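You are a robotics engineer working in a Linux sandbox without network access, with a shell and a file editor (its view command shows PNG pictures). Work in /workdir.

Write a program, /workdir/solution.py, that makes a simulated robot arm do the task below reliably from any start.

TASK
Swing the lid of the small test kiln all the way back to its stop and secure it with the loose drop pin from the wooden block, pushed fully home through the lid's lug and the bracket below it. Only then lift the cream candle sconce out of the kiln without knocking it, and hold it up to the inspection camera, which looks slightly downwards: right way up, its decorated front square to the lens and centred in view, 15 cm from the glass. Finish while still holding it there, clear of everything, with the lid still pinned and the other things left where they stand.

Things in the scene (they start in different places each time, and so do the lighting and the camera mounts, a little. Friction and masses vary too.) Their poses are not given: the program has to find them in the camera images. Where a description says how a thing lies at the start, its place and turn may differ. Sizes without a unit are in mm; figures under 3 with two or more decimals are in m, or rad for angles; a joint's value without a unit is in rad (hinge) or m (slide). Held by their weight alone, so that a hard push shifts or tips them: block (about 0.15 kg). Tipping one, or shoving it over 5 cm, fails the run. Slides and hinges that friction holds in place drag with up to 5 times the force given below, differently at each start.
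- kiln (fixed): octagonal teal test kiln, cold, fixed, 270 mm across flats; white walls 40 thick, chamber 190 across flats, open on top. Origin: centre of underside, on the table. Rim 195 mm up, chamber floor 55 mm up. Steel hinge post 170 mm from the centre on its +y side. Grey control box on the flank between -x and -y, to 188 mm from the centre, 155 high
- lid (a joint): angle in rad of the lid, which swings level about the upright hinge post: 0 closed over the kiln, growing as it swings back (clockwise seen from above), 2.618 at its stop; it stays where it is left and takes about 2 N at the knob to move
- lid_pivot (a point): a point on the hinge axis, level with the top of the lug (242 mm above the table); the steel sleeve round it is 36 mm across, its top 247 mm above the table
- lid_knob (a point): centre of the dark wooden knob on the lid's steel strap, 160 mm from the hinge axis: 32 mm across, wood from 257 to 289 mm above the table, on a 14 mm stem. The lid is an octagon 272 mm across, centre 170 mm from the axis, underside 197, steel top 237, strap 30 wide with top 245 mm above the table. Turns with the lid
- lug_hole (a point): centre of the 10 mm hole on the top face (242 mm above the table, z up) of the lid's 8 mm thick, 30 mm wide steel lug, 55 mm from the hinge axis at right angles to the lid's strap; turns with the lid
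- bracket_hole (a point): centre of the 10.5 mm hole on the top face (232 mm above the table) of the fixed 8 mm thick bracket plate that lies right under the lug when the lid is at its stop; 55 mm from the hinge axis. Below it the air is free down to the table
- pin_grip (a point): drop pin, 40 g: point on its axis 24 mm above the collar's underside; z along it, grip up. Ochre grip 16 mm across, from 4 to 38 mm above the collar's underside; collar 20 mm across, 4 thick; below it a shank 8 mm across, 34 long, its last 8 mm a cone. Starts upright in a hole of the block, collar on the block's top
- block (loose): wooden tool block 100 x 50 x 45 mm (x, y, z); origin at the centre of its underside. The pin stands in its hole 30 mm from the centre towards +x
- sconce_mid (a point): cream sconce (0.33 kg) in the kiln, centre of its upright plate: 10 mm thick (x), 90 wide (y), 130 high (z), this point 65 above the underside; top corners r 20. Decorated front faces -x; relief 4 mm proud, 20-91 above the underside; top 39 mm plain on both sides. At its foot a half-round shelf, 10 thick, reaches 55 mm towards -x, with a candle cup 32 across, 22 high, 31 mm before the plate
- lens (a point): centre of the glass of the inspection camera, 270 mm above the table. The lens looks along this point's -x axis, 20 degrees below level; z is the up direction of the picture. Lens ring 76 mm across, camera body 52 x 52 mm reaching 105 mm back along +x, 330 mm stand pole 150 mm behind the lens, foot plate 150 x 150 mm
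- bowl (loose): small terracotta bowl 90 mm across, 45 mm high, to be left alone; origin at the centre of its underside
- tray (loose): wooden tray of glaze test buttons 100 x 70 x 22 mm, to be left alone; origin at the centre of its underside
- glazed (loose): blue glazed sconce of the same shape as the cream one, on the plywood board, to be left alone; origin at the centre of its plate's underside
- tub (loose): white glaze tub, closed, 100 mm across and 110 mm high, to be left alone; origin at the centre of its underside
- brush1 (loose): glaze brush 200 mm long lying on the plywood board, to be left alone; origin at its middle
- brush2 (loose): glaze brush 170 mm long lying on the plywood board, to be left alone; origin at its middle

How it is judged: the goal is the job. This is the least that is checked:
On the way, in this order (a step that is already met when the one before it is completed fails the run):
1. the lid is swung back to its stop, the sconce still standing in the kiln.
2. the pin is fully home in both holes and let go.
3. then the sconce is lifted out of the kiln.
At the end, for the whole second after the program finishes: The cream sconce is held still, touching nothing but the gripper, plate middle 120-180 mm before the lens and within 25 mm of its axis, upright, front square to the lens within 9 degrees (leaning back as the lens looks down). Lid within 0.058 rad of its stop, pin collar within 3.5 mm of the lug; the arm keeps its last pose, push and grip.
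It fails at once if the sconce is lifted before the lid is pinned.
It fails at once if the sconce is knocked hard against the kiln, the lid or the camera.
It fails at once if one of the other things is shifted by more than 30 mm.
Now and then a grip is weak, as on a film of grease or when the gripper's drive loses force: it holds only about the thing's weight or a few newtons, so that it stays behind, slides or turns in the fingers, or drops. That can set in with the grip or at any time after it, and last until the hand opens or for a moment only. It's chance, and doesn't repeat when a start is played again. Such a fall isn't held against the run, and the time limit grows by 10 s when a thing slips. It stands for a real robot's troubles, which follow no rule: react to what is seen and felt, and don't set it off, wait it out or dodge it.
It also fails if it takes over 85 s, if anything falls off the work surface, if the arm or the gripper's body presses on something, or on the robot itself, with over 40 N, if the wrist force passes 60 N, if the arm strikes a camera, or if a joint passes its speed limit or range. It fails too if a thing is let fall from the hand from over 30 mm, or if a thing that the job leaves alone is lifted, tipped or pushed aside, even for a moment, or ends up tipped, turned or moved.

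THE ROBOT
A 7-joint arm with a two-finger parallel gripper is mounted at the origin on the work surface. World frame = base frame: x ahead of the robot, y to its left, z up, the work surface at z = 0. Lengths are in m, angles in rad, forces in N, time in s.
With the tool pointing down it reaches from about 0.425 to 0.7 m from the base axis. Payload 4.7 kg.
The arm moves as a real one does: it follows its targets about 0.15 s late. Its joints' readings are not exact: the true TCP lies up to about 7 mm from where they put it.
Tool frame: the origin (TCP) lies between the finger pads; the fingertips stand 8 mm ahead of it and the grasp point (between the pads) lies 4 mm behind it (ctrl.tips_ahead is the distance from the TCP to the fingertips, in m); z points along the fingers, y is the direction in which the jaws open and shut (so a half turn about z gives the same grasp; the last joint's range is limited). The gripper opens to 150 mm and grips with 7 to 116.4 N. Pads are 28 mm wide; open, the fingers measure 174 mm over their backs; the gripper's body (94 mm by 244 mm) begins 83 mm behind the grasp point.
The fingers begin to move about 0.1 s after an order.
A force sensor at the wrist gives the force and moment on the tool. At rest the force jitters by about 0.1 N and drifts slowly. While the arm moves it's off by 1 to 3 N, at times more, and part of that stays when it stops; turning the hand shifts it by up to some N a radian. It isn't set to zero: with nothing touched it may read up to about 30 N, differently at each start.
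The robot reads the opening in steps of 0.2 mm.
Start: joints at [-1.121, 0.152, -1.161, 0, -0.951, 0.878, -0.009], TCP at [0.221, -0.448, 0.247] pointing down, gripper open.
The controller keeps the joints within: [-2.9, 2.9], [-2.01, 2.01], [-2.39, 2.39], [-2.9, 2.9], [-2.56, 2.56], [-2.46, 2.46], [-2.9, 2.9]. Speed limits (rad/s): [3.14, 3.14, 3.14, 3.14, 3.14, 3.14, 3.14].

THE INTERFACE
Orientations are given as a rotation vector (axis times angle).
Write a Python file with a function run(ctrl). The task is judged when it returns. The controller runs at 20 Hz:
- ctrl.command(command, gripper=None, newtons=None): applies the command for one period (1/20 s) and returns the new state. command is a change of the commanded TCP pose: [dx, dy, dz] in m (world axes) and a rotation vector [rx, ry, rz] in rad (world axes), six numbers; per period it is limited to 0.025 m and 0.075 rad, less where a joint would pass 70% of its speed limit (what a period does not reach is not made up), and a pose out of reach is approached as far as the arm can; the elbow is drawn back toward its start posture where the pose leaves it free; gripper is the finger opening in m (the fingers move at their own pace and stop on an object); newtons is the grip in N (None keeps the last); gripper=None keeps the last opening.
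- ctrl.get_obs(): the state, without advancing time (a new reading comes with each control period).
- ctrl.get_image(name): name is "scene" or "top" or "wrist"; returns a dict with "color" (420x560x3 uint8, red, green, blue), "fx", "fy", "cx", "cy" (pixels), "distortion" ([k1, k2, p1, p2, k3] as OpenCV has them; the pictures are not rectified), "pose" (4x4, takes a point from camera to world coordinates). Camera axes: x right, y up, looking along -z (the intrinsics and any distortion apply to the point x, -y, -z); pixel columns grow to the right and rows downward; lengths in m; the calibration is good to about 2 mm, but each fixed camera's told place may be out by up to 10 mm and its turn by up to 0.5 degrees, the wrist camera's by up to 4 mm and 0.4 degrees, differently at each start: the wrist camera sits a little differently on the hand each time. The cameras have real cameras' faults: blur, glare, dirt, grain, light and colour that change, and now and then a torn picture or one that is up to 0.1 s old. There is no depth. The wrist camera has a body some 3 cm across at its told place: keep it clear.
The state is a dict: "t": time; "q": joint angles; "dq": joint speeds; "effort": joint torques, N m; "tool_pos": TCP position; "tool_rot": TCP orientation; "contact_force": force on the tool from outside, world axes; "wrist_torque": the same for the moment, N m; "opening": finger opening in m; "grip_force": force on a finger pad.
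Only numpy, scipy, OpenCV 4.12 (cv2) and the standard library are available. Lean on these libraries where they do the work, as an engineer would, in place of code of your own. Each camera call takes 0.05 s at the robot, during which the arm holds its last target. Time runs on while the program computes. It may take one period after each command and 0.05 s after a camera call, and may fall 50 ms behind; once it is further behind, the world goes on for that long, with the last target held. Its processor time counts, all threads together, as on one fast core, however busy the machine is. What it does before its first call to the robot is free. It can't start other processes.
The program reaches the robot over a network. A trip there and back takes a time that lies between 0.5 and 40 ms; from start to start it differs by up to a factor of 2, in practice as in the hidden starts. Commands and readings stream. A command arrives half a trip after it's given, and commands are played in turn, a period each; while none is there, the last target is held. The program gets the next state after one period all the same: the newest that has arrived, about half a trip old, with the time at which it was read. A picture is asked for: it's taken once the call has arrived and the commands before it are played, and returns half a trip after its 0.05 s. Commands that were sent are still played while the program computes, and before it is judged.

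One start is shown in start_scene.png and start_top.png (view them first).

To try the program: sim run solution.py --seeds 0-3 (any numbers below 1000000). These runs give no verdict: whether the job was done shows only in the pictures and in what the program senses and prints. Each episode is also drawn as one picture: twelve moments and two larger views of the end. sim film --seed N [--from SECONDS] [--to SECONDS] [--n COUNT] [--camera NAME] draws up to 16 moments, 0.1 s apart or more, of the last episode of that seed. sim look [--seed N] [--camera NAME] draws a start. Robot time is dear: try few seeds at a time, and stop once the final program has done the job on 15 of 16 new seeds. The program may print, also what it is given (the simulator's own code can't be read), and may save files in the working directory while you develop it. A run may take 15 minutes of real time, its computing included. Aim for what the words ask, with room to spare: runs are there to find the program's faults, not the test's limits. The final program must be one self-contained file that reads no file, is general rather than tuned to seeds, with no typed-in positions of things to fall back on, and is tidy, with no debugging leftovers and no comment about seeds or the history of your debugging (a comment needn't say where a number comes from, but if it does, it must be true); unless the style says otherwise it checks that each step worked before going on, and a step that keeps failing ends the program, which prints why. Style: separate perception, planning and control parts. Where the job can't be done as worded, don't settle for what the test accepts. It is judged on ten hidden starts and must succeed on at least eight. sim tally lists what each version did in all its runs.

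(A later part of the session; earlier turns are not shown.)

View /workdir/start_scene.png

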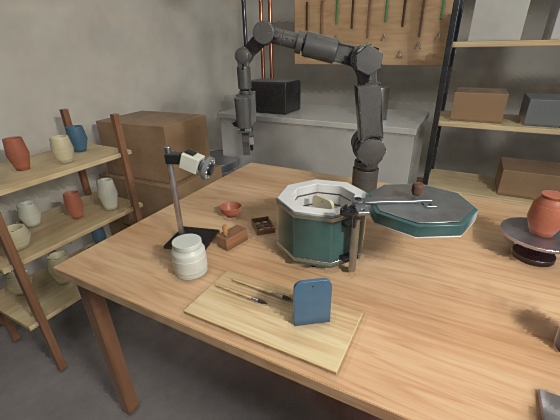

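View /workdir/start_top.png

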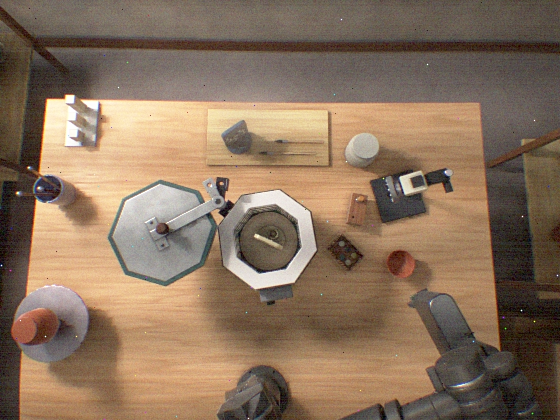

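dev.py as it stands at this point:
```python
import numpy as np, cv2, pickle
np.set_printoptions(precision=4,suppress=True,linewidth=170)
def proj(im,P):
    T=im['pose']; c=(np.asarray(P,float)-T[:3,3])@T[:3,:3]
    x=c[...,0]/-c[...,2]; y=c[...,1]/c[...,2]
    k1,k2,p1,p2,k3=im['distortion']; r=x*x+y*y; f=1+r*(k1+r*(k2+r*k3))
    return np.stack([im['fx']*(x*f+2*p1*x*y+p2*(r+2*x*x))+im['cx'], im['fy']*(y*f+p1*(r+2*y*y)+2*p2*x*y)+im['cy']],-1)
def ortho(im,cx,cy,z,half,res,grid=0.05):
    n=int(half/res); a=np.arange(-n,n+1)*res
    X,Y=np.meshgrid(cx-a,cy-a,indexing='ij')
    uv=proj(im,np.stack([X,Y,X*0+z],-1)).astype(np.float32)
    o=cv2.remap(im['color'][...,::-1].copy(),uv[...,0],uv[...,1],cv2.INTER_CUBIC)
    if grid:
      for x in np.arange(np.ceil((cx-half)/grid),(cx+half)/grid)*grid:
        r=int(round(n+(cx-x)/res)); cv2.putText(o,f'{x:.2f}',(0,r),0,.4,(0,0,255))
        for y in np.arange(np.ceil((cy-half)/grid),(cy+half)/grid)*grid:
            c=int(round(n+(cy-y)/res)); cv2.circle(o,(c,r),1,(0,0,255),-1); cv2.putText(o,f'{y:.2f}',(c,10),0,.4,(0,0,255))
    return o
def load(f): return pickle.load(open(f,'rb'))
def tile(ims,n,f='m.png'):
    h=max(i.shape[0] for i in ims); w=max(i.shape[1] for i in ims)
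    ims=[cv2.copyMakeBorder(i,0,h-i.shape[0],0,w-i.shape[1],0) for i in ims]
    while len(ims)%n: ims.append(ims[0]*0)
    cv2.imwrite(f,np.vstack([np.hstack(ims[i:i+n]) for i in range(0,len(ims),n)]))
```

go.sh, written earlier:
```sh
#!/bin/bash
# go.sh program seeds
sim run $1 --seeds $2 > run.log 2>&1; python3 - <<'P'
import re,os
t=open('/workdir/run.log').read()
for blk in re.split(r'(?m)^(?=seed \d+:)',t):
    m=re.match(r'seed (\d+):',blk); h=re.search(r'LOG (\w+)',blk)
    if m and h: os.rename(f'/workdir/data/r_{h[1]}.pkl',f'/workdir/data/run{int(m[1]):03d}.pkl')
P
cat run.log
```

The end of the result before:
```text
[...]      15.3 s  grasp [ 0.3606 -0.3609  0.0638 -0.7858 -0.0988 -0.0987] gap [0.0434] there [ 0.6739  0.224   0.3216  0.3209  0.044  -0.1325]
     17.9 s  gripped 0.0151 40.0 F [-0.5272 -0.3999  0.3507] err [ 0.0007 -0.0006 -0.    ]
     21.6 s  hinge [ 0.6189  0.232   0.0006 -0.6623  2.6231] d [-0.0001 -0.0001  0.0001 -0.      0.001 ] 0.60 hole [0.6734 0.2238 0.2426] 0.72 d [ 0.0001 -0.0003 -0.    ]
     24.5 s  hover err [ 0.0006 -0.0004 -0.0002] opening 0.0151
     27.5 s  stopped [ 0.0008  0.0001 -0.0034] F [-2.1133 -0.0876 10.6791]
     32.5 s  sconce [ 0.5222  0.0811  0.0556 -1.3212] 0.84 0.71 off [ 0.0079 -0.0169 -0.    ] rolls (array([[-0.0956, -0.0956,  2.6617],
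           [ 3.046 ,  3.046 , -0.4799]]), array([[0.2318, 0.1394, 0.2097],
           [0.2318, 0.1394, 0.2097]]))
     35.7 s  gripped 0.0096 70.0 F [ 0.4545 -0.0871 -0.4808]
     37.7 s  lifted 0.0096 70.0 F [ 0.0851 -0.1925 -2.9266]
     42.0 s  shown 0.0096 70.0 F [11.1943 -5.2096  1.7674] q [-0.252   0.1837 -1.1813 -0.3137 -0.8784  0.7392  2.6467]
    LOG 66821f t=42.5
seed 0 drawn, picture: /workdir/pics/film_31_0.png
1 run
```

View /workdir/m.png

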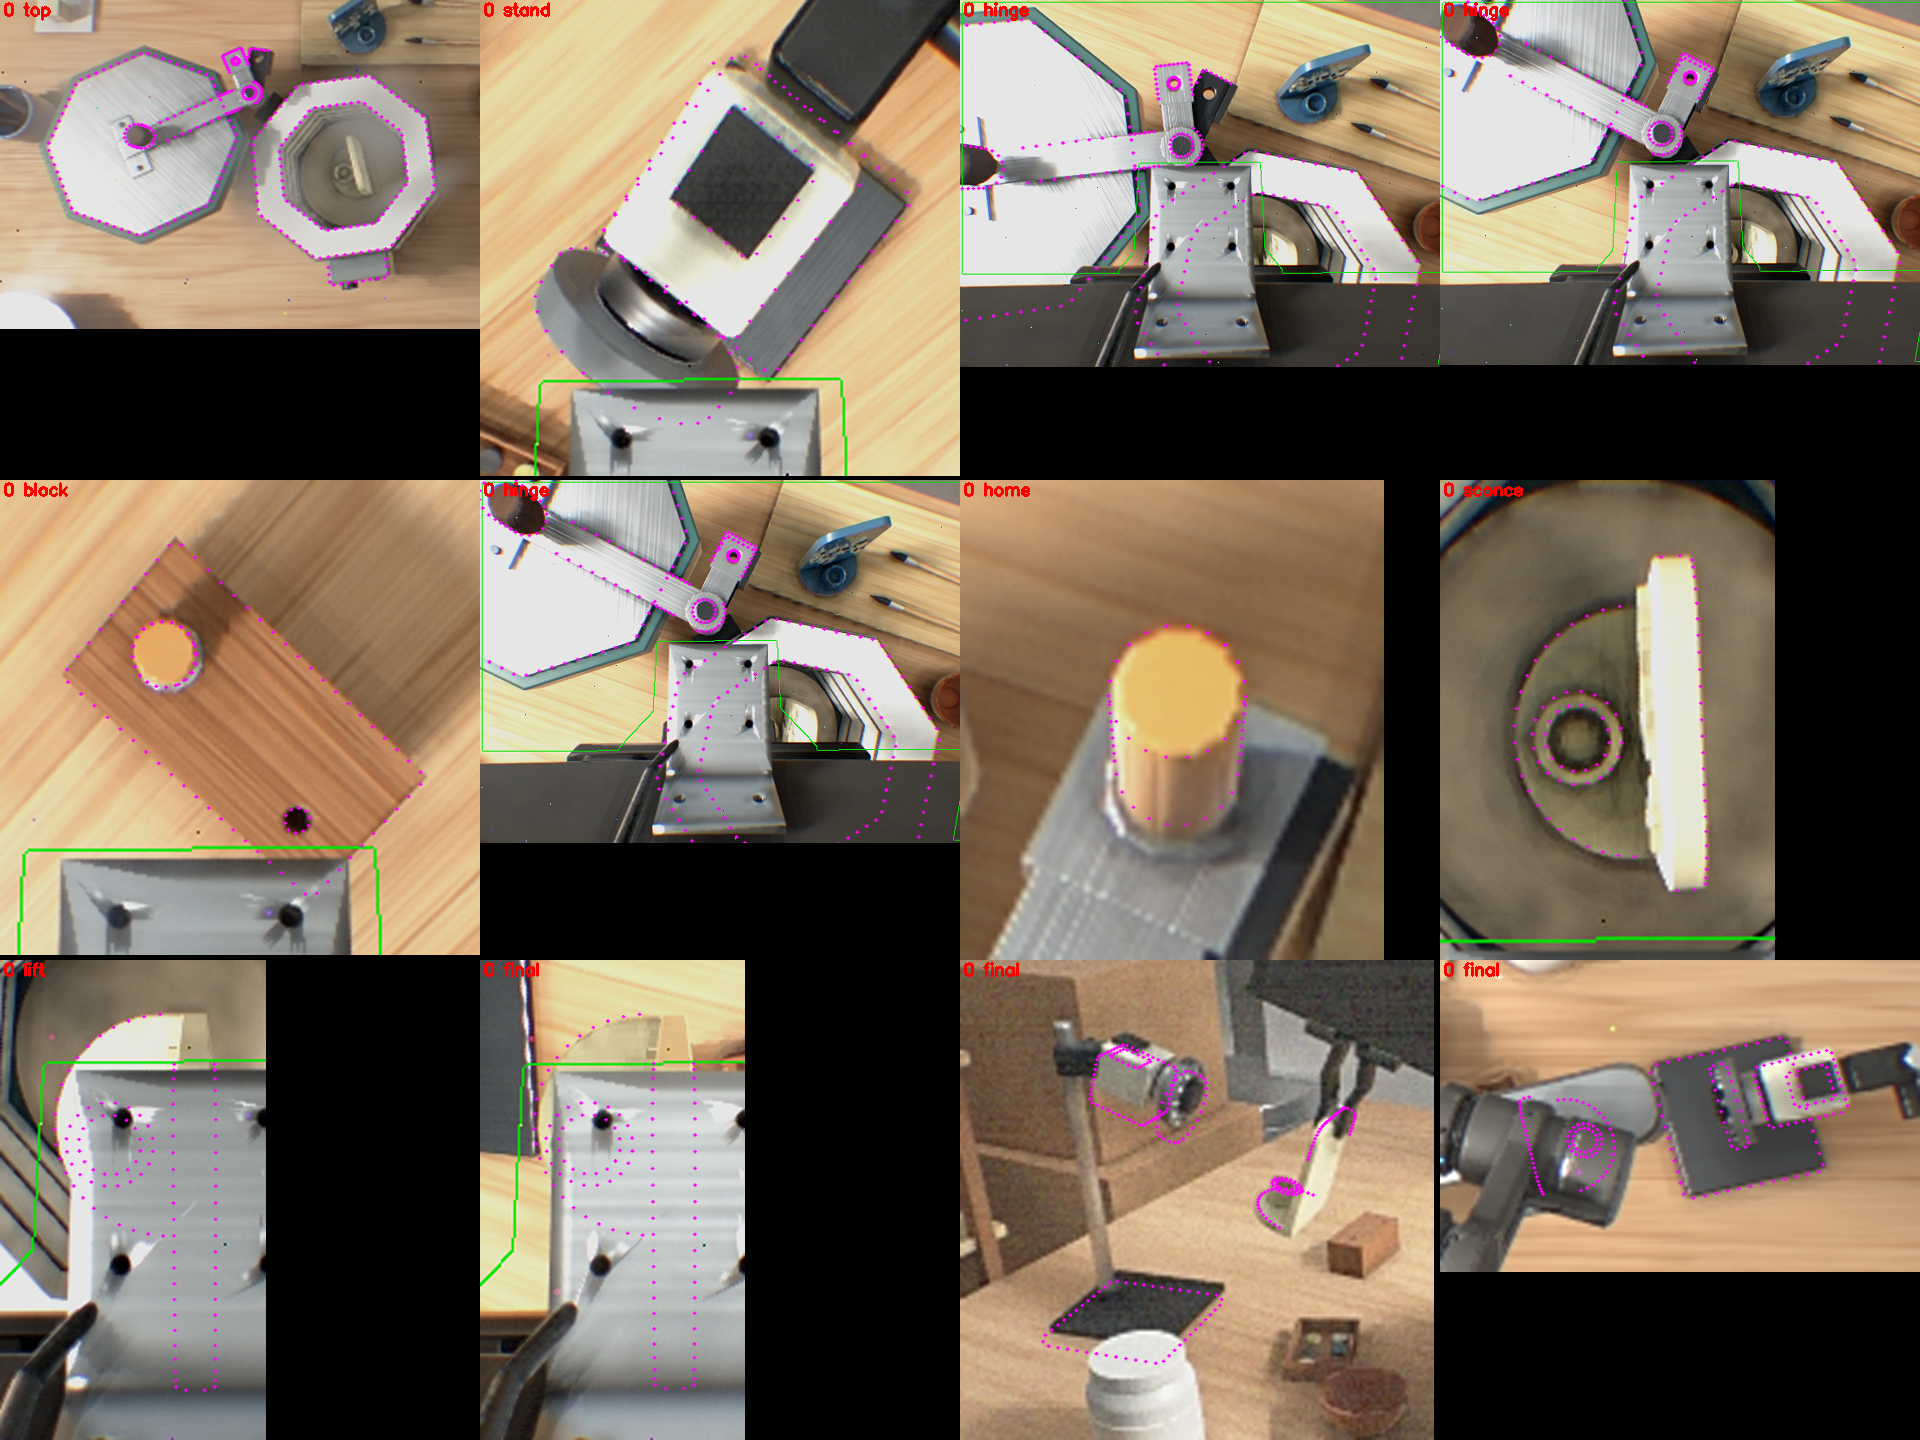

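View /workdir/pics/film_31_0.png

```bash
cd /workdir; cat > trace.py <<'E'
import sys
from dev import *
np.set_printoptions(precision=2)
L,I,N=load(f'data/run{int(sys.argv[1]):03d}.pkl');a,b=map(float,sys.argv[2:4]);st=int(sys.argv[4]) if len(sys.argv)>4 else 1
L=[l for l in L if a<=l[0]['t']<=b];F0=L[0][0]['contact_force'];T0=L[0][0]['wrist_torque']
for o,d,g,n in L[::st]: print('%.2f'%o['t'],o['tool_pos']*1e3,d[:3]*1e3,'F',o['contact_force']-F0,'T',(o['wrist_torque']-T0)*100,'op %.1f gf %.1f'%(o['opening']*1e3,o['grip_force']))
E
python3 trace.py 0 7.5 11.2 2; echo; python3 trace.py 0 24.5 28.5; ./go.sh dev_run.py 1-6
```

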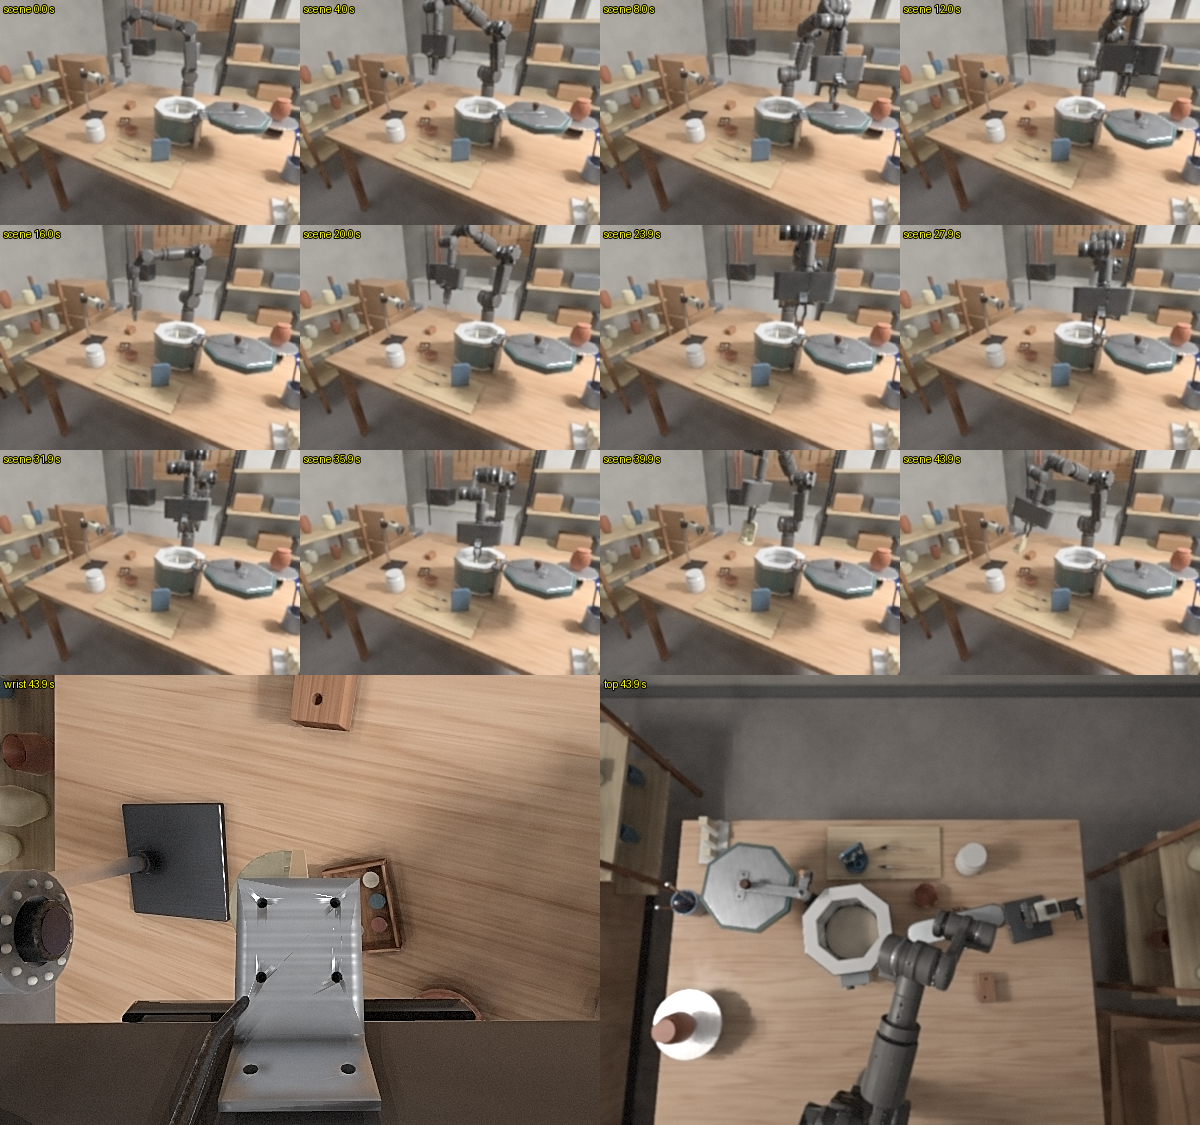

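```text
7.52 [513.45 353.25 269.8 ] [0. 0. 0.] F [0. 0. 0.] T [0. 0. 0.] op 0.5 gf 0.0
7.62 [513.5  353.26 269.82] [0.77 0.67 0.  ] F [-0.03  0.11  0.12] T [-0.65  0.46 -0.07] op 0.5 gf 0.0
7.72 [513.54 353.28 269.82] [0.78 0.66 0.  ] F [-0.07  0.22 -0.3 ] T [-2.63  2.91  0.21] op 0.5 gf 0.0
7.82 [514.93 353.38 269.58] [0.78 0.65 0.  ] F [-0.35  0.12  0.42] T [-4.15  4.63 -1.52] op 0.5 gf 0.0
7.92 [516.46 354.54 268.38] [0.79 0.64 0.  ] F [-0.39  1.14  0.  ] T [-0.25  2.89 -0.04] op 0.5 gf 0.0
8.02 [518.31 356.41 268.92] [0.8  0.63 0.  ] F [-0.31  0.09  0.31] T [3.31 0.12 0.13] op 0.5 gf 0.0
8.12 [519.97 358.11 269.09] [0.81 0.62 0.  ] F [-0.4   0.78  0.31] T [ 3.98  1.13 -0.88] op 0.5 gf 0.0
8.22 [521.59 359.65 269.15] [0.82 0.61 0.  ] F [-0.68  0.7   0.43] T [ 4.49  2.01 -1.16] op 0.5 gf 0.0
8.32 [523.22 361.06 269.2 ] [0.82 0.6  0.  ] F [-0.42  0.53  0.43] T [ 5.41  1.14 -0.73] op 0.5 gf 0.0
8.42 [524.87 362.34 269.25] [1.67 1.17 0.  ] F [-0.71  0.53  0.33] T [ 4.52  3.73 -0.36] op 0.5 gf 0.0
8.52 [525.84 363.13 269.16] [2.56 1.67 0.  ] F [-5.24 -1.73  3.67] T [-48.11  96.1   -2.21] op 0.5 gf 2.8
8.62 [528.38 365.09 269.21] [3.06 1.82 0.  ] F [-6.18 -3.85  3.26] T [-61.33 115.19  -4.59] op 0.5 gf 3.2
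8.72 [534.01 368.77 269.17] [3.14 1.69 0.  ] F [-5.34 -2.19  4.55] T [-48.96 107.7   -4.04] op 0.5 gf 3.0
8.82 [540.   372.39 269.14] [3.21 1.55 0.  ] F [-5.84 -0.97  2.84] T [-42.97 109.25  -4.86] op 0.5 gf 3.0
8.92 [546.26 375.81 269.11] [3.28 1.41 0.  ] F [-6.02 -1.15  4.4 ] T [-38.86 109.24  -5.63] op 0.5 gf 3.0
9.02 [552.66 378.96 269.09] [3.33 1.26 0.  ] F [-5.95 -0.82  4.1 ] T [-32.81 112.17  -7.35] op 0.5 gf 3.0
9.12 [559.2  381.83 269.06] [3.39 1.12 0.  ] F [-5.99 -0.79  4.17] T [-26.43 110.95  -6.62] op 0.5 gf 3.0
9.22 [565.85 384.41 269.03] [3.43 0.97 0.  ] F [-5.97 -0.71  3.15] T [-20.28 113.39  -7.04] op 0.5 gf 3.0
9.32 [572.61 386.7  269.01] [3.47 0.82 0.  ] F [-5.28  0.68  3.37] T [-13.98 112.92  -7.53] op 0.5 gf 3.0
9.42 [579.46 388.69 268.99] [3.5  0.66 0.  ] F [-5.42  0.67  4.07] T [ -9.51 113.81  -8.25] op 0.5 gf 3.0
9.52 [586.38 390.4  268.97] [3.53 0.51 0.  ] F [-5.58  1.34  3.18] T [ -5.48 112.74  -9.49] op 0.5 gf 2.9
9.62 [593.12 391.86 268.94] [3.55 0.35 0.  ] F [-3.7   0.75  4.12] T [-17.4  109.11 -13.59] op 0.5 gf 2.8
9.72 [599.61 393.17 268.82] [2.03 0.13 0.  ] F [-5.03  0.    3.13] T [-34.9  103.58 -21.61] op 0.4 gf 2.6
9.82 [604.74 394.47 268.33] [1.02 0.05 0.  ] F [-3.63  0.43  3.48] T [-41.88  97.62 -25.38] op 0.5 gf 2.7
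9.92 [607.97 394.86 268.28] [1.02 0.04 0.  ] F [-4.3   0.56  3.5 ] T [-39.19 104.1  -26.46] op 0.5 gf 2.8
10.02 [610.11 395.05 268.29] [1.02 0.02 0.  ] F [-5.17  0.58  2.72] T [-38.18 112.14 -27.22] op 0.5 gf 2.8
10.12 [612.1  395.19 268.29] [1.02 0.01 0.  ] F [-3.01  0.84  3.08] T [-32.2  129.13 -27.31] op 0.5 gf 3.8
10.22 [612.23 395.33 268.29] [ 1.02 -0.    0.  ] F [-9.43  0.53  5.45] T [-38.96 207.48 -31.98] op 0.5 gf 5.1
10.32 [612.35 395.49 268.32] [ 1.02 -0.01  0.  ] F [-12.57  -0.19   6.9 ] T [-45.36 279.57 -37.84] op 0.5 gf 6.7
10.42 [612.46 395.65 268.34] [0. 0. 0.] F [-16.18   0.18   8.9 ] T [-52.54 352.19 -43.12] op 0.4 gf 8.4
10.52 [612.53 395.76 268.36] [0. 0. 0.] F [-18.15   0.13   9.79] T [-58.56 395.33 -47.56] op 0.4 gf 9.4
10.62 [612.54 395.8  268.38] [-0.81 -0.01  0.  ] F [-18.35  -0.06   9.44] T [-61.04 401.29 -48.71] op 0.4 gf 9.5
10.72 [612.55 395.79 268.39] [-2.7  -0.04  0.  ] F [-18.86  -0.5   10.64] T [-69.89 414.59 -52.18] op 0.4 gf 9.8
10.82 [612.44 395.49 268.38] [-2.45 -0.04  0.  ] F [-15.48   1.27   7.34] T [-16.41 343.8  -34.17] op 0.5 gf 8.2
10.92 [612.24 395.04 268.37] [-0.56 -0.01  0.  ] F [-9.2   4.04  1.92] T [ 48.23 233.26 -12.16] op 0.5 gf 5.4
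11.02 [612.05 394.8  268.35] [-0.09  0.01  0.45] F [-4.97  3.69 -0.1 ] T [ 46.4  143.27  -6.82] op 0.5 gf 3.3
11.12 [611.97 394.7  268.4 ] [-0.92  0.13  4.59] F [-3.7   3.68 -1.95] T [ 51.98 110.43  -4.45] op 0.5 gf 2.4

24.50 [675.36 223.94 301.46] [0. 0. 0.] F [0. 0. 0.] T [0. 0. 0.] op 15.1 gf 40.0
24.55 [675.35 223.94 301.43] [ 0.   0.  -0.8] F [ 0.25  0.14 -0.08] T [-0.17  0.28  0.96] op 15.1 gf 40.0
24.60 [675.38 223.94 301.35] [ 0.   0.  -0.8] F [0.12 0.35 0.44] T [ 0.13 -0.28  0.48] op 15.1 gf 40.0
24.65 [675.39 223.95 301.03] [ 0.   0.  -0.8] F [-0.37  0.37  0.53] T [0.14 0.48 0.63] op 15.1 gf 40.0
24.70 [675.34 223.98 300.41] [ 0.   0.  -0.8] F [-0.22 -0.27 -0.06] T [-7.7  -2.   -0.82] op 15.1 gf 40.0
24.75 [675.2  224.22 299.59] [ 0.   0.  -0.8] F [-0.69  0.32 -0.15] T [0.71 1.68 0.41] op 15.1 gf 40.0
24.80 [675.12 224.33 298.73] [ 0.   0.  -0.8] F [-0.39  1.09  0.04] T [2.16 1.19 1.04] op 15.1 gf 40.0
24.85 [675.12 224.28 297.9 ] [ 0.   0.  -0.8] F [ 0.05  0.28 -0.32] T [-0.29  0.66 -0.  ] op 15.1 gf 40.0
24.90 [675.12 224.28 297.1 ] [ 0.   0.  -0.8] F [-0.15  0.46 -0.18] T [-0.78  0.31 -0.29] op 15.1 gf 40.0
24.95 [675.1  224.33 296.31] [ 0.   0.  -0.8] F [ 0.09  0.51 -0.32] T [1.41 0.88 0.56] op 15.1 gf 40.0
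25.00 [675.11 224.28 295.52] [ 0.   0.  -0.8] F [-0.14  0.15 -0.27] T [ 0.09 -0.87  0.78] op 15.1 gf 40.0
25.05 [675.11 224.28 294.72] [ 0.   0.  -0.8] F [ 0.33  0.17 -0.34] T [ 0.05 -0.32  0.69] op 15.1 gf 40.0
25.10 [675.09 224.32 293.92] [ 0.   0.  -0.8] F [-0.13  0.44 -0.37] T [ 1.25 -0.21  0.64] op 15.1 gf 40.0
25.15 [675.1  224.28 293.13] [ 0.   0.  -0.8] F [ 0.09  0.19 -0.36] T [ 0.92 -0.35 -0.48] op 15.1 gf 40.0
25.20 [675.1  224.28 292.33] [ 0.   0.  -0.8] F [ 0.16  0.32 -0.15] T [ 0.35 -0.42  0.56] op 15.1 gf 40.0
25.25 [675.09 224.32 291.53] [ 0.   0.  -0.8] F [ 0.37 -0.19 -0.17] T [1.06 0.97 1.04] op 15.1 gf 40.0
25.30 [675.1  224.28 290.73] [ 0.   0.  -0.8] F [-0.    0.22 -0.06] T [0.86 0.54 0.49] op 15.1 gf 40.0
25.35 [675.1  224.28 289.93] [ 0.   0.  -0.8] F [-0.52  0.36 -0.18] T [-0.29 -0.11  0.21] op 15.1 gf 40.0
25.40 [675.09 224.32 289.13] [ 0.   0.  -0.8] F [ 0.21  0.38 -0.07] T [ 0.92 -0.3   1.45] op 15.1 gf 40.0
25.45 [675.1  224.29 288.33] [ 0.   0.  -0.8] F [ 0.23  0.47 -0.15] T [ 0.4  -0.8   0.87] op 15.1 gf 40.0
25.50 [675.1  224.28 287.53] [ 0.   0.  -0.8] F [ 0.26  0.53 -0.03] T [0.16 0.07 0.24] op 15.1 gf 40.0
25.55 [675.09 224.32 286.73] [ 0.   0.  -0.8] F [ 0.05  0.07 -0.05] T [-0.03  0.23  0.48] op 15.1 gf 40.0
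25.60 [675.1  224.29 285.93] [ 0.   0.  -0.8] F [ 0.33 -0.11 -0.17] T [ 0.19 -1.17  0.98] op 15.1 gf 40.0
25.65 [675.1  224.28 285.13] [ 0.   0.  -0.8] F [ 0.2   0.31 -0.02] T [-0.05 -1.35  0.73] op 15.1 gf 40.0
25.70 [675.09 224.31 284.33] [ 0.   0.  -0.8] F [-0.22  0.16  0.45] T [ 0.55 -0.33  1.47] op 15.1 gf 40.0
25.75 [675.1  224.29 283.53] [ 0.   0.  -0.8] F [-0.17  0.41  0.72] T [-0.39 -0.19  0.94] op 15.1 gf 40.0
25.80 [675.1  224.29 282.73] [ 0.   0.  -0.8] F [-0.33  0.26  0.03] T [-0.63 -0.44  0.23] op 15.1 gf 40.0
25.85 [675.09 224.31 281.93] [ 0.   0.  -0.8] F [0.01 0.25 0.16] T [0.69 0.8  0.68] op 15.1 gf 40.0
25.90 [675.1  224.29 281.13] [ 0.   0.  -0.8] F [-0.01  0.59 -0.08] T [ 0.02 -0.79  1.2 ] op 15.1 gf 40.0
25.95 [675.1  224.29 280.33] [ 0.   0.  -0.8] F [0.31 0.41 0.4 ] T [-0.94 -0.47  0.34] op 15.1 gf 40.0
26.00 [675.09 224.31 279.53] [ 0.   0.  -0.8] F [0.04 0.44 0.36] T [ 0.18 -0.5   1.  ] op 15.1 gf 40.0
26.05 [675.1  224.3  278.73] [ 0.   0.  -0.8] F [-0.01  0.31  0.43] T [-0.14 -0.9   0.38] op 15.1 gf 40.0
26.10 [675.1  224.29 277.93] [ 0.   0.  -0.8] F [0.22 0.2  0.69] T [-0.18 -0.86  0.11] op 15.1 gf 40.0
26.15 [675.09 224.31 277.13] [ 0.   0.  -0.8] F [ 0.27 -0.04 -0.14] T [-0.17 -0.05  0.06] op 15.1 gf 40.0
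26.20 [675.1  224.3  276.33] [ 0.   0.  -0.8] F [-0.29 -0.06 -0.47] T [-0.81 -0.54  0.09] op 15.1 gf 40.0
26.25 [675.1  224.29 275.53] [ 0.   0.  -0.8] F [0.09 0.16 0.01] T [-0.64  0.34  0.43] op 15.1 gf 40.0
26.30 [675.09 224.31 274.73] [ 0.   0.  -0.8] F [ 0.16  0.51 -0.74] T [0.25 0.01 0.39] op 15.1 gf 40.0
26.35 [675.1  224.3  273.93] [ 0.   0.  -0.8] F [ 0.17  0.05 -0.31] T [-0.11  0.28 -0.15] op 15.1 gf 40.0
26.40 [675.1  224.29 273.13] [ 0.   0.  -0.8] F [ 0.05 -0.09 -0.11] T [ 0.37  0.79 -0.51] op 15.1 gf 40.0
26.45 [675.09 224.31 272.33] [ 0.   0.  -0.8] F [-0.03  0.06 -0.22] T [-0.23  0.39  0.83] op 15.1 gf 40.0
26.50 [675.09 224.3  271.53] [ 0.   0.  -0.8] F [-0.23  0.34  0.18] T [-0.48  0.53 -0.43] op 15.1 gf 40.0
26.55 [675.1  224.3  270.73] [ 0.   0.  -0.8] F [ 0.02  0.2  -0.48] T [0.15 0.45 0.76] op 15.1 gf 40.0
26.60 [675.09 224.31 269.93] [ 0.   0.  -0.8] F [-0.4   0.24  0.02] T [0.14 0.85 0.36] op 15.1 gf 40.0
26.65 [675.09 224.3  269.13] [ 0.   0.  -0.8] F [-0.01  0.37 -0.24] T [0.48 0.02 0.79] op 15.1 gf 40.0
26.70 [675.1  224.3  268.33] [ 0.   0.  -0.8] F [-0.14  0.6  -0.38] T [ 0.34 -0.05  0.48] op 15.1 gf 40.0
26.75 [675.09 224.31 267.53] [ 0.   0.  -0.8] F [ 0.07 -0.06 -0.37] T [-0.71 -0.29  0.38] op 15.1 gf 40.0
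26.80 [675.09 224.31 266.73] [ 0.   0.  -0.8] F [-0.09 -0.02 -0.16] T [-0.62 -0.76  0.97] op 15.1 gf 40.0
26.85 [675.1  224.3  265.93] [ 0.   0.  -0.8] F [-0.64  0.2  -0.21] T [-0.43  0.08 -0.06] op 15.1 gf 40.0
26.90 [675.09 224.31 265.13] [ 0.   0.  -0.8] F [-0.29  0.06 -0.29] T [-0.43  0.41  0.94] op 15.1 gf 40.0
26.95 [675.09 224.31 264.33] [ 0.   0.  -0.8] F [-0.14  0.23 -0.29] T [1.59 0.31 0.49] op 15.1 gf 40.0
27.00 [675.1  224.3  263.53] [ 0.   0.  -0.8] F [-0.38  0.49  0.13] T [0.53 0.69 0.37] op 15.1 gf 40.0
27.05 [675.09 224.31 262.73] [ 0.   0.  -0.8] F [-0.01  0.27 -0.15] T [ 1.07 -0.19  1.1 ] op 15.1 gf 40.0
27.10 [675.09 224.31 261.93] [ 0.   0.  -0.8] F [ 0.72  0.52 -0.39] T [ 0.09 -1.11  1.2 ] op 15.1 gf 40.0
27.15 [675.1  224.3  261.13] [ 0.   0.  -0.8] F [ 0.42  0.16 -0.17] T [ 0.05 -0.64  0.88] op 15.1 gf 40.0
27.20 [675.09 224.31 260.33] [ 0.   0.  -0.8] F [-0.2   0.31 -0.03] T [ 0.68 -0.18  1.02] op 15.1 gf 40.0
27.25 [675.09 224.31 259.53] [ 0.   0.  -0.8] F [ 0.42  0.3  -0.57] T [ 1.51 -1.04  0.79] op 15.1 gf 40.0
27.30 [675.33 224.36 259.4 ] [ 0.   0.  -0.8] F [0.02 0.12 2.39] T [-6.04 -1.06 -0.31] op 15.1 gf 40.0
27.35 [675.36 224.36 259.37] [ 0.   0.  -0.8] F [-0.71 -0.18  4.6 ] T [-6.85 10.3  -0.02] op 15.1 gf 40.0
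27.40 [675.38 224.37 259.34] [ 0.   0.  -0.8] F [-1.33 -0.28  6.94] T [-7.34 20.9   0.32] op 15.1 gf 40.0
27.45 [675.4  224.38 259.31] [ 0.   0.  -0.8] F [-2.08 -0.55  8.99] T [-13.19  28.75   0.48] op 15.1 gf 40.0
27.50 [675.56 224.43 259.29] [ 0.   0.  -0.8] F [-2.03 -0.06 10.59] T [-10.89  26.67   0.66] op 15.1 gf 40.0
27.55 [675.81 224.51 259.26] [0.64 0.05 6.59] F [-2.67 -0.36 12.28] T [-11.04  30.97   0.97] op 15.1 gf 40.0
27.60 [675.81 224.51 259.28] [0. 0. 0.] F [-2.05 -0.45 10.69] T [-10.15  22.83   0.41] op 15.1 gf 40.0
27.65 [675.79 224.5  259.3 ] [0. 0. 0.] F [-1.51 -0.19  9.47] T [-6.62 14.12  0.15] op 15.1 gf 40.0
27.70 [675.78 224.5  259.3 ] [0. 0. 0.] F [-1.3  -0.19  9.36] T [-4.44  9.47  0.09] op 15.1 gf 40.0
27.75 [675.77 224.5  259.3 ] [0. 0. 0.] F [-1.18 -0.09  9.41] T [-3.67  3.15 -0.01] op 15.1 gf 40.0
27.80 [675.76 224.49 259.3 ] [0. 0. 0.] F [-0.83  0.16  9.53] T [-0.65 -3.26  0.44] op 15.1 gf 40.0
27.85 [675.75 224.49 259.29] [0. 0. 0.] F [-0.82  0.24  9.51] T [  0.82 -10.27   0.65] op 15.1 gf 40.0
27.90 [675.24 224.32 258.52] [0. 0. 0.] F [ 0.46 -0.15  1.93] T [ 2.12 -2.58  1.33] op 18.7 gf 0.0
27.95 [674.2  224.07 256.47] [0. 0. 0.] F [ 0.08 -0.03 -2.08] T [-0.14  2.11  1.06] op 27.1 gf 0.0
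28.00 [674.16 223.99 257.29] [0. 0. 0.] F [-0.45  0.22 -0.21] T [-1.52  5.99  0.14] op 35.3 gf 0.0
28.05 [674.73 224.17 258.76] [0. 0. 0.] F [-0.08  0.36  2.72] T [ 1.38 -2.79  1.12] op 38.4 gf 0.0
28.10 [674.7  224.22 258.24] [0. 0. 0.] F [0.8  0.58 0.27] T [ 1.77 -3.91  0.52] op 39.5 gf 0.0
28.15 [674.46 224.08 258.02] [0. 0. 0.] F [ 0.3   0.43 -1.37] T [-0.45  1.65  0.66] op 39.9 gf 0.0
28.20 [674.79 224.21 259.18] [0. 0. 0.] F [-0.41  0.41 -0.07] T [0.13 0.27 0.57] op 39.9 gf 0.0
28.25 [675.31 224.41 260.31] [0. 0. 0.] F [-0.09  0.37  0.37] T [ 1.98 -1.26  1.16] op 40.0 gf 0.0
28.30 [675.59 224.44 260.74] [0.   0.   0.37] F [0.15 0.73 0.45] T [ 1.39 -1.76 -0.22] op 40.0 gf 0.0
28.35 [675.56 224.46 261.  ] [0.   0.   1.62] F [ 0.08  0.38 -0.03] T [0.38 0.11 1.21] op 40.0 gf 0.0
28.40 [675.68 224.54 261.63] [0.   0.   3.75] F [-0.05  0.46 -0.16] T [1.41 1.64 1.19] op 40.0 gf 0.0
28.45 [675.81 224.53 262.89] [0.   0.   6.25] F [-0.13  0.45 -0.32] T [ 0.77 -1.61  0.8 ] op 40.0 gf 0.0
28.50 [675.39 224.41 264.83] [0.  0.  8.2] F [-0.31 -0.07 -0.87] T [-0.3   0.13 -0.19] op 40.0 gf 0.0
seed 1: ran (40.52 s, 1.32 s of it while the program computed)
  peaks (forces smoothed over 0.04 s; joint_speed as a share of its limit): {'wrist_N': 24.72, 'joint_speed': 0.64}
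  printed:
      2.9 s  survey 0.76 0.65 fingers 0.87 told [-0.0778 -0.0006 -0.1951] stand [ 0.559  -0.3873 -0.0024 -1.7237] d [ 0.0104 -0.0151 -0.0022 -0.0431] 0.34
      5.3 s  hinge [ 0.4822  0.2692 -0.0036 -0.3939  2.0382] d [ 0.0034 -0.0129  0.0028  0.0002 -0.0153] 0.50 hole [0.5238 0.3051 0.2384] 0.49 d [-0.0001  0.     -0.    ]
     10.2 s  pushed to 2.698 drag 3.6 push 12.3
     12.7 s  hinge [ 0.4808  0.2695  0.0024 -0.4024  2.6175] d [-0.0014  0.0002  0.006  -0.0084 -0.0005] 0.54 hole [0.5357 0.2756 0.2444] 0.57 d [ 0.0003 -0.0006  0.    ]
     14.9 s  block [ 0.621  -0.2016 -0.003  -0.203 ] d [ 0.007  -0.0136 -0.003  -0.0285] 0.64 pin [ 0.0001  0.0003 -0.    ] 0.69
     14.9 s  grasp [ 0.6505 -0.2074  0.062  -0.3086  0.      0.    ] gap [0.047] there [0.5357 0.2756 0.3234 0.4751 0.     0.    ]
     17.7 s  gripped 0.0151 40.0 F [ 0.1555  0.1782 -0.0553] err [ 0.0004 -0.0006  0.    ]
     21.0 s  hinge [ 0.4808  0.2693  0.0029 -0.4034  2.617 ] d [-0.0001 -0.0002  0.0005 -0.001  -0.0005] 0.52 hole [0.5357 0.2755 0.2449] 0.56 d [ 0.0003 -0.0005  0.    ]
     23.5 s  hover err [ 0.0005 -0.0005 -0.0001] opening 0.0151
     26.6 s  stopped [ 0.0001  0.0006 -0.006 ] F [-0.456   0.1162 10.5505]
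     30.5 s  sconce [0.4091 0.1088 0.0579 1.8249] 0.80 0.74 off [-0.0049 -0.0041 -0.    ] rolls (array([[-3.1358, -3.1358,  3.0877],
           [ 0.0058,  0.0058, -0.0539]]), array([[0.3213, 0.2147, 0.1243],
           [0.3213, 0.2147, 0.1243]]))
     33.3 s  gripped 0.0096 70.0 F [ 0.2323  0.1759 -0.7791]
     35.3 s  lifted 0.0096 70.0 F [ 0.3501  0.1279 -3.2776]
     38.5 s  shown 0.0096 70.0 F [ 1.2181 -1.0105 -0.6065] q [-0.1469  0.4797 -0.8269 -0.3614 -0.7965  1.0285 -0.0865]
    LOG 0ffcc5 t=39.1
seed 2: ran (45.48 s, 1.21 s of it while the program computed)
  peaks (forces smoothed over 0.04 s; joint_speed as a share of its limit): {'wrist_N': 27.0, 'joint_speed': 0.65}
  printed:
      2.8 s  survey 0.79 0.75 fingers 0.80 told [-0.0778 -0.0006 -0.1951] stand [ 0.4909 -0.4559 -0.0081 -1.6184] d [-0.0079  0.0033 -0.0074 -0.0072] 0.43
      4.9 s  hinge [ 0.5429  0.0599 -0.0035 -0.6436  1.8834] d [-0.0113 -0.0005 -0.0008 -0.0078 -0.0269] 0.55 hole [0.5883 0.092  0.2385] 0.57 d [0.0004 0.0003 0.    ]
     10.3 s  pushed to 2.671 drag 5.4 push 14.5
     12.7 s  hinge [ 0.5411  0.0608  0.0008 -0.6411  2.6234] d [-0.0018  0.0009  0.0043  0.0025  0.0054] 0.56 hole [0.5959 0.0536 0.2428] 0.62 d [ 0.0002 -0.0005  0.    ]
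     15.1 s  block [ 0.6523 -0.2661 -0.0026  0.7754] d [-0.0117  0.0059 -0.0026 -0.01  ] 0.60 pin [ 0.0002 -0.0001 -0.    ] 0.68
     15.1 s  grasp [ 0.6739 -0.2452  0.0624 -0.3489  0.      0.    ] gap [0.0474] there [0.5959 0.0536 0.3218 0.0897 0.     0.    ]
     20.1 s  gripped 0.0151 40.0 F [ 0.0506 -0.5065  0.1896] err [0.0004 0.0001 0.0006]
     23.1 s  hinge [ 0.5411  0.0609  0.0011 -0.6418  2.6223] d [-0.      0.      0.0003 -0.0007 -0.0011] 0.56 hole [0.5958 0.0536 0.2431] 0.62 d [ 0.0001 -0.0006  0.    ]
     25.6 s  hover err [ 0.0006 -0.0002  0.0003] opening 0.0151
     28.6 s  stopped [ 0.0006  0.0005 -0.0038] F [ 0.6521  0.3102 10.7055]
     33.0 s  sconce [ 0.4224 -0.0921  0.0561  3.9714] 0.77 0.51 off [-0.0169 -0.0169 -0.    ] rolls (array([[ 0.5263,  0.5263,  2.861 ],
           [-2.6153, -2.6153, -0.2806]]), array([[0.3147, 0.2097, 0.193 ],
           [0.3147, 0.2097, 0.193 ]]))
     37.9 s  gripped 0.0098 39.3 F [0.8059 0.4528 1.0982]
     39.9 s  lifted 0.0005 0.0 F [-0.1915  0.0234 -0.1005]
     43.6 s  shown 0.0005 0.0 F [3.1019 1.0072 0.1686] q [-0.2959  0.2412 -1.1217 -0.3408 -0.8788  0.8052 -0.3   ]
    LOG efcb76 t=44.2
seed 3: ran (45.35 s, 1.21 s of it while the program computed)
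  peaks (forces smoothed over 0.04 s; joint_speed as a share of its limit): {'wrist_N': 25.17, 'joint_speed': 0.69}
  printed:
      2.9 s  survey 0.74 0.68 fingers 0.87 told [-0.0778 -0.0006 -0.1949] stand [ 0.5725 -0.4314 -0.0058 -1.6276] d [ 0.0005  0.0123 -0.0049 -0.0187] 0.40
      5.6 s  hinge [ 0.558   0.2537 -0.0011 -0.5017  2.1562] d [-0.0058  0.0076  0.002  -0.0001  0.0065] 0.54 hole [0.6068 0.2788 0.2409] 0.63 d [ 0.0001 -0.0004  0.    ]
     10.4 s  pushed to 2.703 drag 6.5 push 15.5
     12.8 s  hinge [ 0.5582  0.254   0.0015 -0.5066  2.6184] d [ 0.0001  0.0004  0.0025 -0.005   0.0004] 0.59 hole [0.6132 0.2542 0.2435] 0.70 d [ 0.     -0.0008  0.    ]
     15.4 s  block [ 0.4325 -0.3265  0.0015 -0.5602] d [-0.0055  0.0135  0.0015 -0.0366] 0.56 pin [-0.0001  0.0002  0.    ] 0.70
     15.4 s  grasp [ 0.4578 -0.3422  0.0665 -0.1183  0.      0.    ] gap [0.0397] there [0.6132 0.2542 0.3225 0.393  0.     0.    ]
     18.4 s  gripped 0.0151 40.0 F [0.5118 0.0081 0.3157] err [ 0.0005 -0.0003 -0.    ]
     22.0 s  hinge [ 0.5581  0.254   0.0017 -0.5073  2.6176] d [-0.      0.      0.0002 -0.0007 -0.0009] 0.58 hole [0.6131 0.2542 0.2437] 0.69 d [-0.     -0.0008  0.    ]
     25.5 s  hover err [-0.0002 -0.0001  0.0003] opening 0.0151
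     28.4 s  stopped [-0.     -0.0001 -0.0013] F [-0.0055  0.0543 11.3511]
     33.2 s  sconce [ 0.5078  0.0915  0.0567 -0.7746] 0.87 0.66 off [ 0.0322 -0.014  -0.    ] rolls (array([[-0.618 , -0.618 ,  2.9345],
           [ 2.5236,  2.5236, -0.2071]]), array([[0.2424, 0.1483, 0.129 ],
           [0.2424, 0.1483, 0.129 ]]))
     37.8 s  gripped 0.0096 70.0 F [ 0.7236 -0.2476  0.1627]
     39.8 s  lifted 0.0096 70.0 F [-0.0807 -0.0602 -3.3696]
     43.4 s  shown 0.0096 70.0 F [-1.3236  1.8959 -0.3383] q [-0.2212  0.4436 -0.8918 -0.3484 -0.7371  0.9985 -0.237 ]
    LOG 9fd052 t=44.0
seed 4: ran (32.59 s, 1.29 s of it while the program computed)
  peaks (forces smoothed over 0.04 s; joint_speed as a share of its limit): {'wrist_N': 17.0, 'joint_speed': 0.51}
  printed:
      2.6 s  survey 0.76 0.69 fingers 0.80 told [-0.0778 -0.0006 -0.195 ] stand [ 0.5199 -0.3434 -0.0066 -1.6314] d [ 0.0108 -0.0005 -0.0057 -0.012 ] 0.44
      4.9 s  hinge [ 0.6054  0.2581 -0.0029 -0.6479  2.2019] d [ 0.0006 -0.0005  0.0063  0.0001 -0.0264] 0.52 hole [0.6582 0.2741 0.2391] 0.63 d [0.0002 0.0003 0.    ]
      9.5 s  pushed to 2.668 drag 3.9 push 12.3
     11.9 s  hinge [ 0.6031  0.2597  0.0004 -0.6373  2.6334] d [-0.0023  0.0016  0.0033  0.0106  0.0154] 0.57 hole [0.6575 0.2524 0.2424] 0.63 d [-0.0001 -0.0002  0.    ]
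     14.4 s  block [ 0.4868 -0.2992 -0.0061  0.3368] d [ 0.0068  0.0048 -0.0061  0.1623] 0.47 pin [-0. -0. -0.] 0.68
     14.4 s  grasp [ 0.5166 -0.2902  0.0593 -0.5118 -0.2222 -0.3956] gap [0.0169] there [ 0.6592  0.2531  0.3218  0.3666  0.1626 -0.4236]
     17.2 s  gripped 0.0153 40.0 F [-0.0908 -0.094   0.2344] err [ 0.0009 -0.0004  0.0002]
     21.1 s  hinge [ 0.6029  0.2598  0.0005 -0.6368  2.6344] d [-0.0001  0.      0.0001  0.0005  0.001 ] 0.57 hole [0.6574 0.2524 0.2425] 0.64 d [-0.     -0.0002  0.    ]
     23.9 s  hover err [ 0.0007 -0.     -0.0006] opening 0.0153
     27.2 s  stopped [ 0.0011  0.0004 -0.0079] F [-0.897   0.5213 11.5542]
     31.0 s  sconce [0.4987 0.1518 0.0555 1.2333] 0.89 0.73 off [-0.0032  0.0287 -0.    ] rolls (array([[-2.5087, -2.5087,  3.0767],
           [ 0.6329,  0.6329, -0.0649]]), array([[0.2383, 0.145 , 0.1873],
           [0.2383, 0.145 , 0.1873]]))
     31.0 s  stopped: no reachable and clear pose for the hand
    LOG 340a81 t=31.2
seed 5: ran (42.19 s, 1.19 s of it while the program computed)
  peaks (forces smoothed over 0.04 s; joint_speed as a share of its limit): {'wrist_N': 23.3, 'joint_speed': 0.46}
  printed:
      2.7 s  survey 0.69 0.65 fingers 0.88 told [-0.0779 -0.0006 -0.1957] stand [ 0.5345 -0.4403 -0.0068 -1.6145] d [ 0.006  -0.0005 -0.0066 -0.0049] 0.42
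      5.1 s  hinge [ 0.6     0.1753 -0.0005 -0.5826  1.7685] d [-0.0063  0.0031  0.0073  0.0082 -0.0063] 0.65 hole [0.6394 0.2137 0.2415] 0.63 d [ 0.0006 -0.0007  0.    ]
     11.0 s  pushed to 2.697 drag 6.1 push 15.3
     13.4 s  hinge [ 0.6002  0.1753 -0.     -0.5852  2.6224] d [ 0.0001  0.      0.0005 -0.0027  0.0044] 0.59 hole [0.655  0.1705 0.242 ] 0.65 d [-0.0001 -0.0012  0.    ]
     15.8 s  block [ 0.5499 -0.3475 -0.002   0.1282] d [ 0.0019 -0.0035 -0.002   0.0409] 0.46 pin [-0.     -0.0001 -0.    ] 0.76
     15.8 s  grasp [ 0.5799 -0.3448  0.0631 -1.3208 -0.2367 -0.0605] gap [0.0362] there [ 0.6559  0.1707  0.3211  0.2547  0.0616 -0.2365]
     19.1 s  gripped 0.0151 40.0 F [-0.2432  0.1187  1.0589] err [ 0.0008 -0.0004  0.0001]
     22.9 s  hinge [ 0.6003  0.1753  0.     -0.5851  2.6225] d [ 0.0001 -0.      0.      0.0002  0.0001] 0.59 hole [0.655  0.1705 0.242 ] 0.65 d [-0.0001 -0.0012  0.    ]
     25.7 s  hover err [ 0.0007  0.0001 -0.0002] opening 0.0151
     28.6 s  stopped [ 0.0012 -0.0003 -0.0027] F [-2.8214 -0.5025 10.8427]
     32.4 s  sconce [0.5073 0.0339 0.055  1.536 ] 0.64 0.31 off [ 0.0009  0.0003 -0.    ] rolls (array([[-3.04  , -3.04  ,  2.8996],
           [ 0.1016,  0.1016, -0.242 ]]), array([[0.2498, 0.1551, 0.1621],
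           [0.2498, 0.1551, 0.1621]]))
     35.3 s  gripped 0.0096 70.0 F [ 0.2722  0.2955 -1.0871]
     37.3 s  lifted 0.0096 70.0 F [-0.0303  0.1167 -3.1137]
     40.2 s  shown 0.0096 70.0 F [ 0.2776  1.6837 -0.2565] q [-0.2501  0.3424 -1.0101 -0.3452 -0.8234  0.8832 -0.2678]
    LOG 8c67c8 t=40.8
seed 6: ran (41.45 s, 1.18 s of it while the program computed)
  peaks (forces smoothed over 0.04 s; joint_speed as a share of its limit): {'wrist_N': 24.58, 'joint_speed': 0.6}
  printed:
      2.7 s  survey 0.82 0.73 fingers 0.84 told [-0.0778 -0.0006 -0.1951] stand [ 0.5011 -0.3992 -0.009  -1.8895] d [ 0.0026  0.0067 -0.0087 -0.0358] 0.47
      5.1 s  hinge [ 0.5782  0.2327 -0.001  -0.5619  2.124 ] d [-0.0003  0.0044  0.0045 -0.0089  0.0068] 0.59 hole [0.6277 0.2567 0.241 ] 0.63 d [ 0.0001 -0.0002  0.    ]
      9.9 s  pushed to 2.702 drag 4.9 push 14.2
     12.4 s  hinge [ 0.5778  0.2334  0.0011 -0.5622  2.6202] d [-0.0005  0.0006  0.0021 -0.0003  0.0022] 0.56 hole [0.6328 0.2304 0.2431] 0.65 d [ 0.     -0.0007  0.    ]
     14.8 s  block [ 0.3586 -0.263   0.     -0.6097] d [-0.0014  0.009   0.      0.0012] 0.58 pin [-0.0002  0.0002 -0.    ] 0.64
     14.8 s  grasp [ 0.3835 -0.2803  0.0651 -0.6312 -0.0824 -0.1127] gap [0.0447] there [ 0.6333  0.2306  0.3221  0.3492  0.0478 -0.1312]
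     17.5 s  gripped 0.0151 40.0 F [ 0.164   0.3363 -0.0532] err [ 0.0007 -0.0005 -0.    ]
     20.7 s  hinge [ 0.5777  0.2335  0.001  -0.5623  2.6199] d [-0.0001  0.0002 -0.0001 -0.0001 -0.0003] 0.55 hole [0.6327 0.2305 0.243 ] 0.65 d [ 0.     -0.0008  0.    ]
     23.4 s  hover err [ 0.0008 -0.0003 -0.0002] opening 0.0151
     26.3 s  stopped [ 0.0014  0.0003 -0.0025] F [-2.1017 -0.391  10.447 ]
     30.2 s  sconce [ 0.5065  0.0814  0.056  -0.1096] 0.89 0.81 off [ 0.0195 -0.0083 -0.    ] rolls (array([[-1.3018, -1.3018, -3.071 ],
           [ 1.8398,  1.8398,  0.0706]]), array([[0.2453, 0.151 , 0.1348],
           [0.2453, 0.151 , 0.1348]]))
     34.4 s  gripped 0.0096 70.0 F [ 0.6636 -0.2381  1.0768]
     36.4 s  lifted 0.0096 70.0 F [ 0.1164 -0.2758 -2.7434]
     39.6 s  shown 0.0096 70.0 F [-4.6672  0.6413 -0.4512] q [-0.1891  0.4407 -0.8946 -0.3592 -0.7891  1.0472  0.0397]
    LOG c89234 t=40.1
seed 1 drawn, picture: /workdir/pics/film_37_1.png
seed 2 drawn, picture: /workdir/pics/film_37_2.png
seed 3 drawn, picture: /workdir/pics/film_37_3.png
seed 4 drawn, picture: /workdir/pics/film_37_4.png
seed 5 drawn, picture: /workdir/pics/film_37_5.png
seed 6 drawn, picture: /workdir/pics/film_37_6.png
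6 run
```

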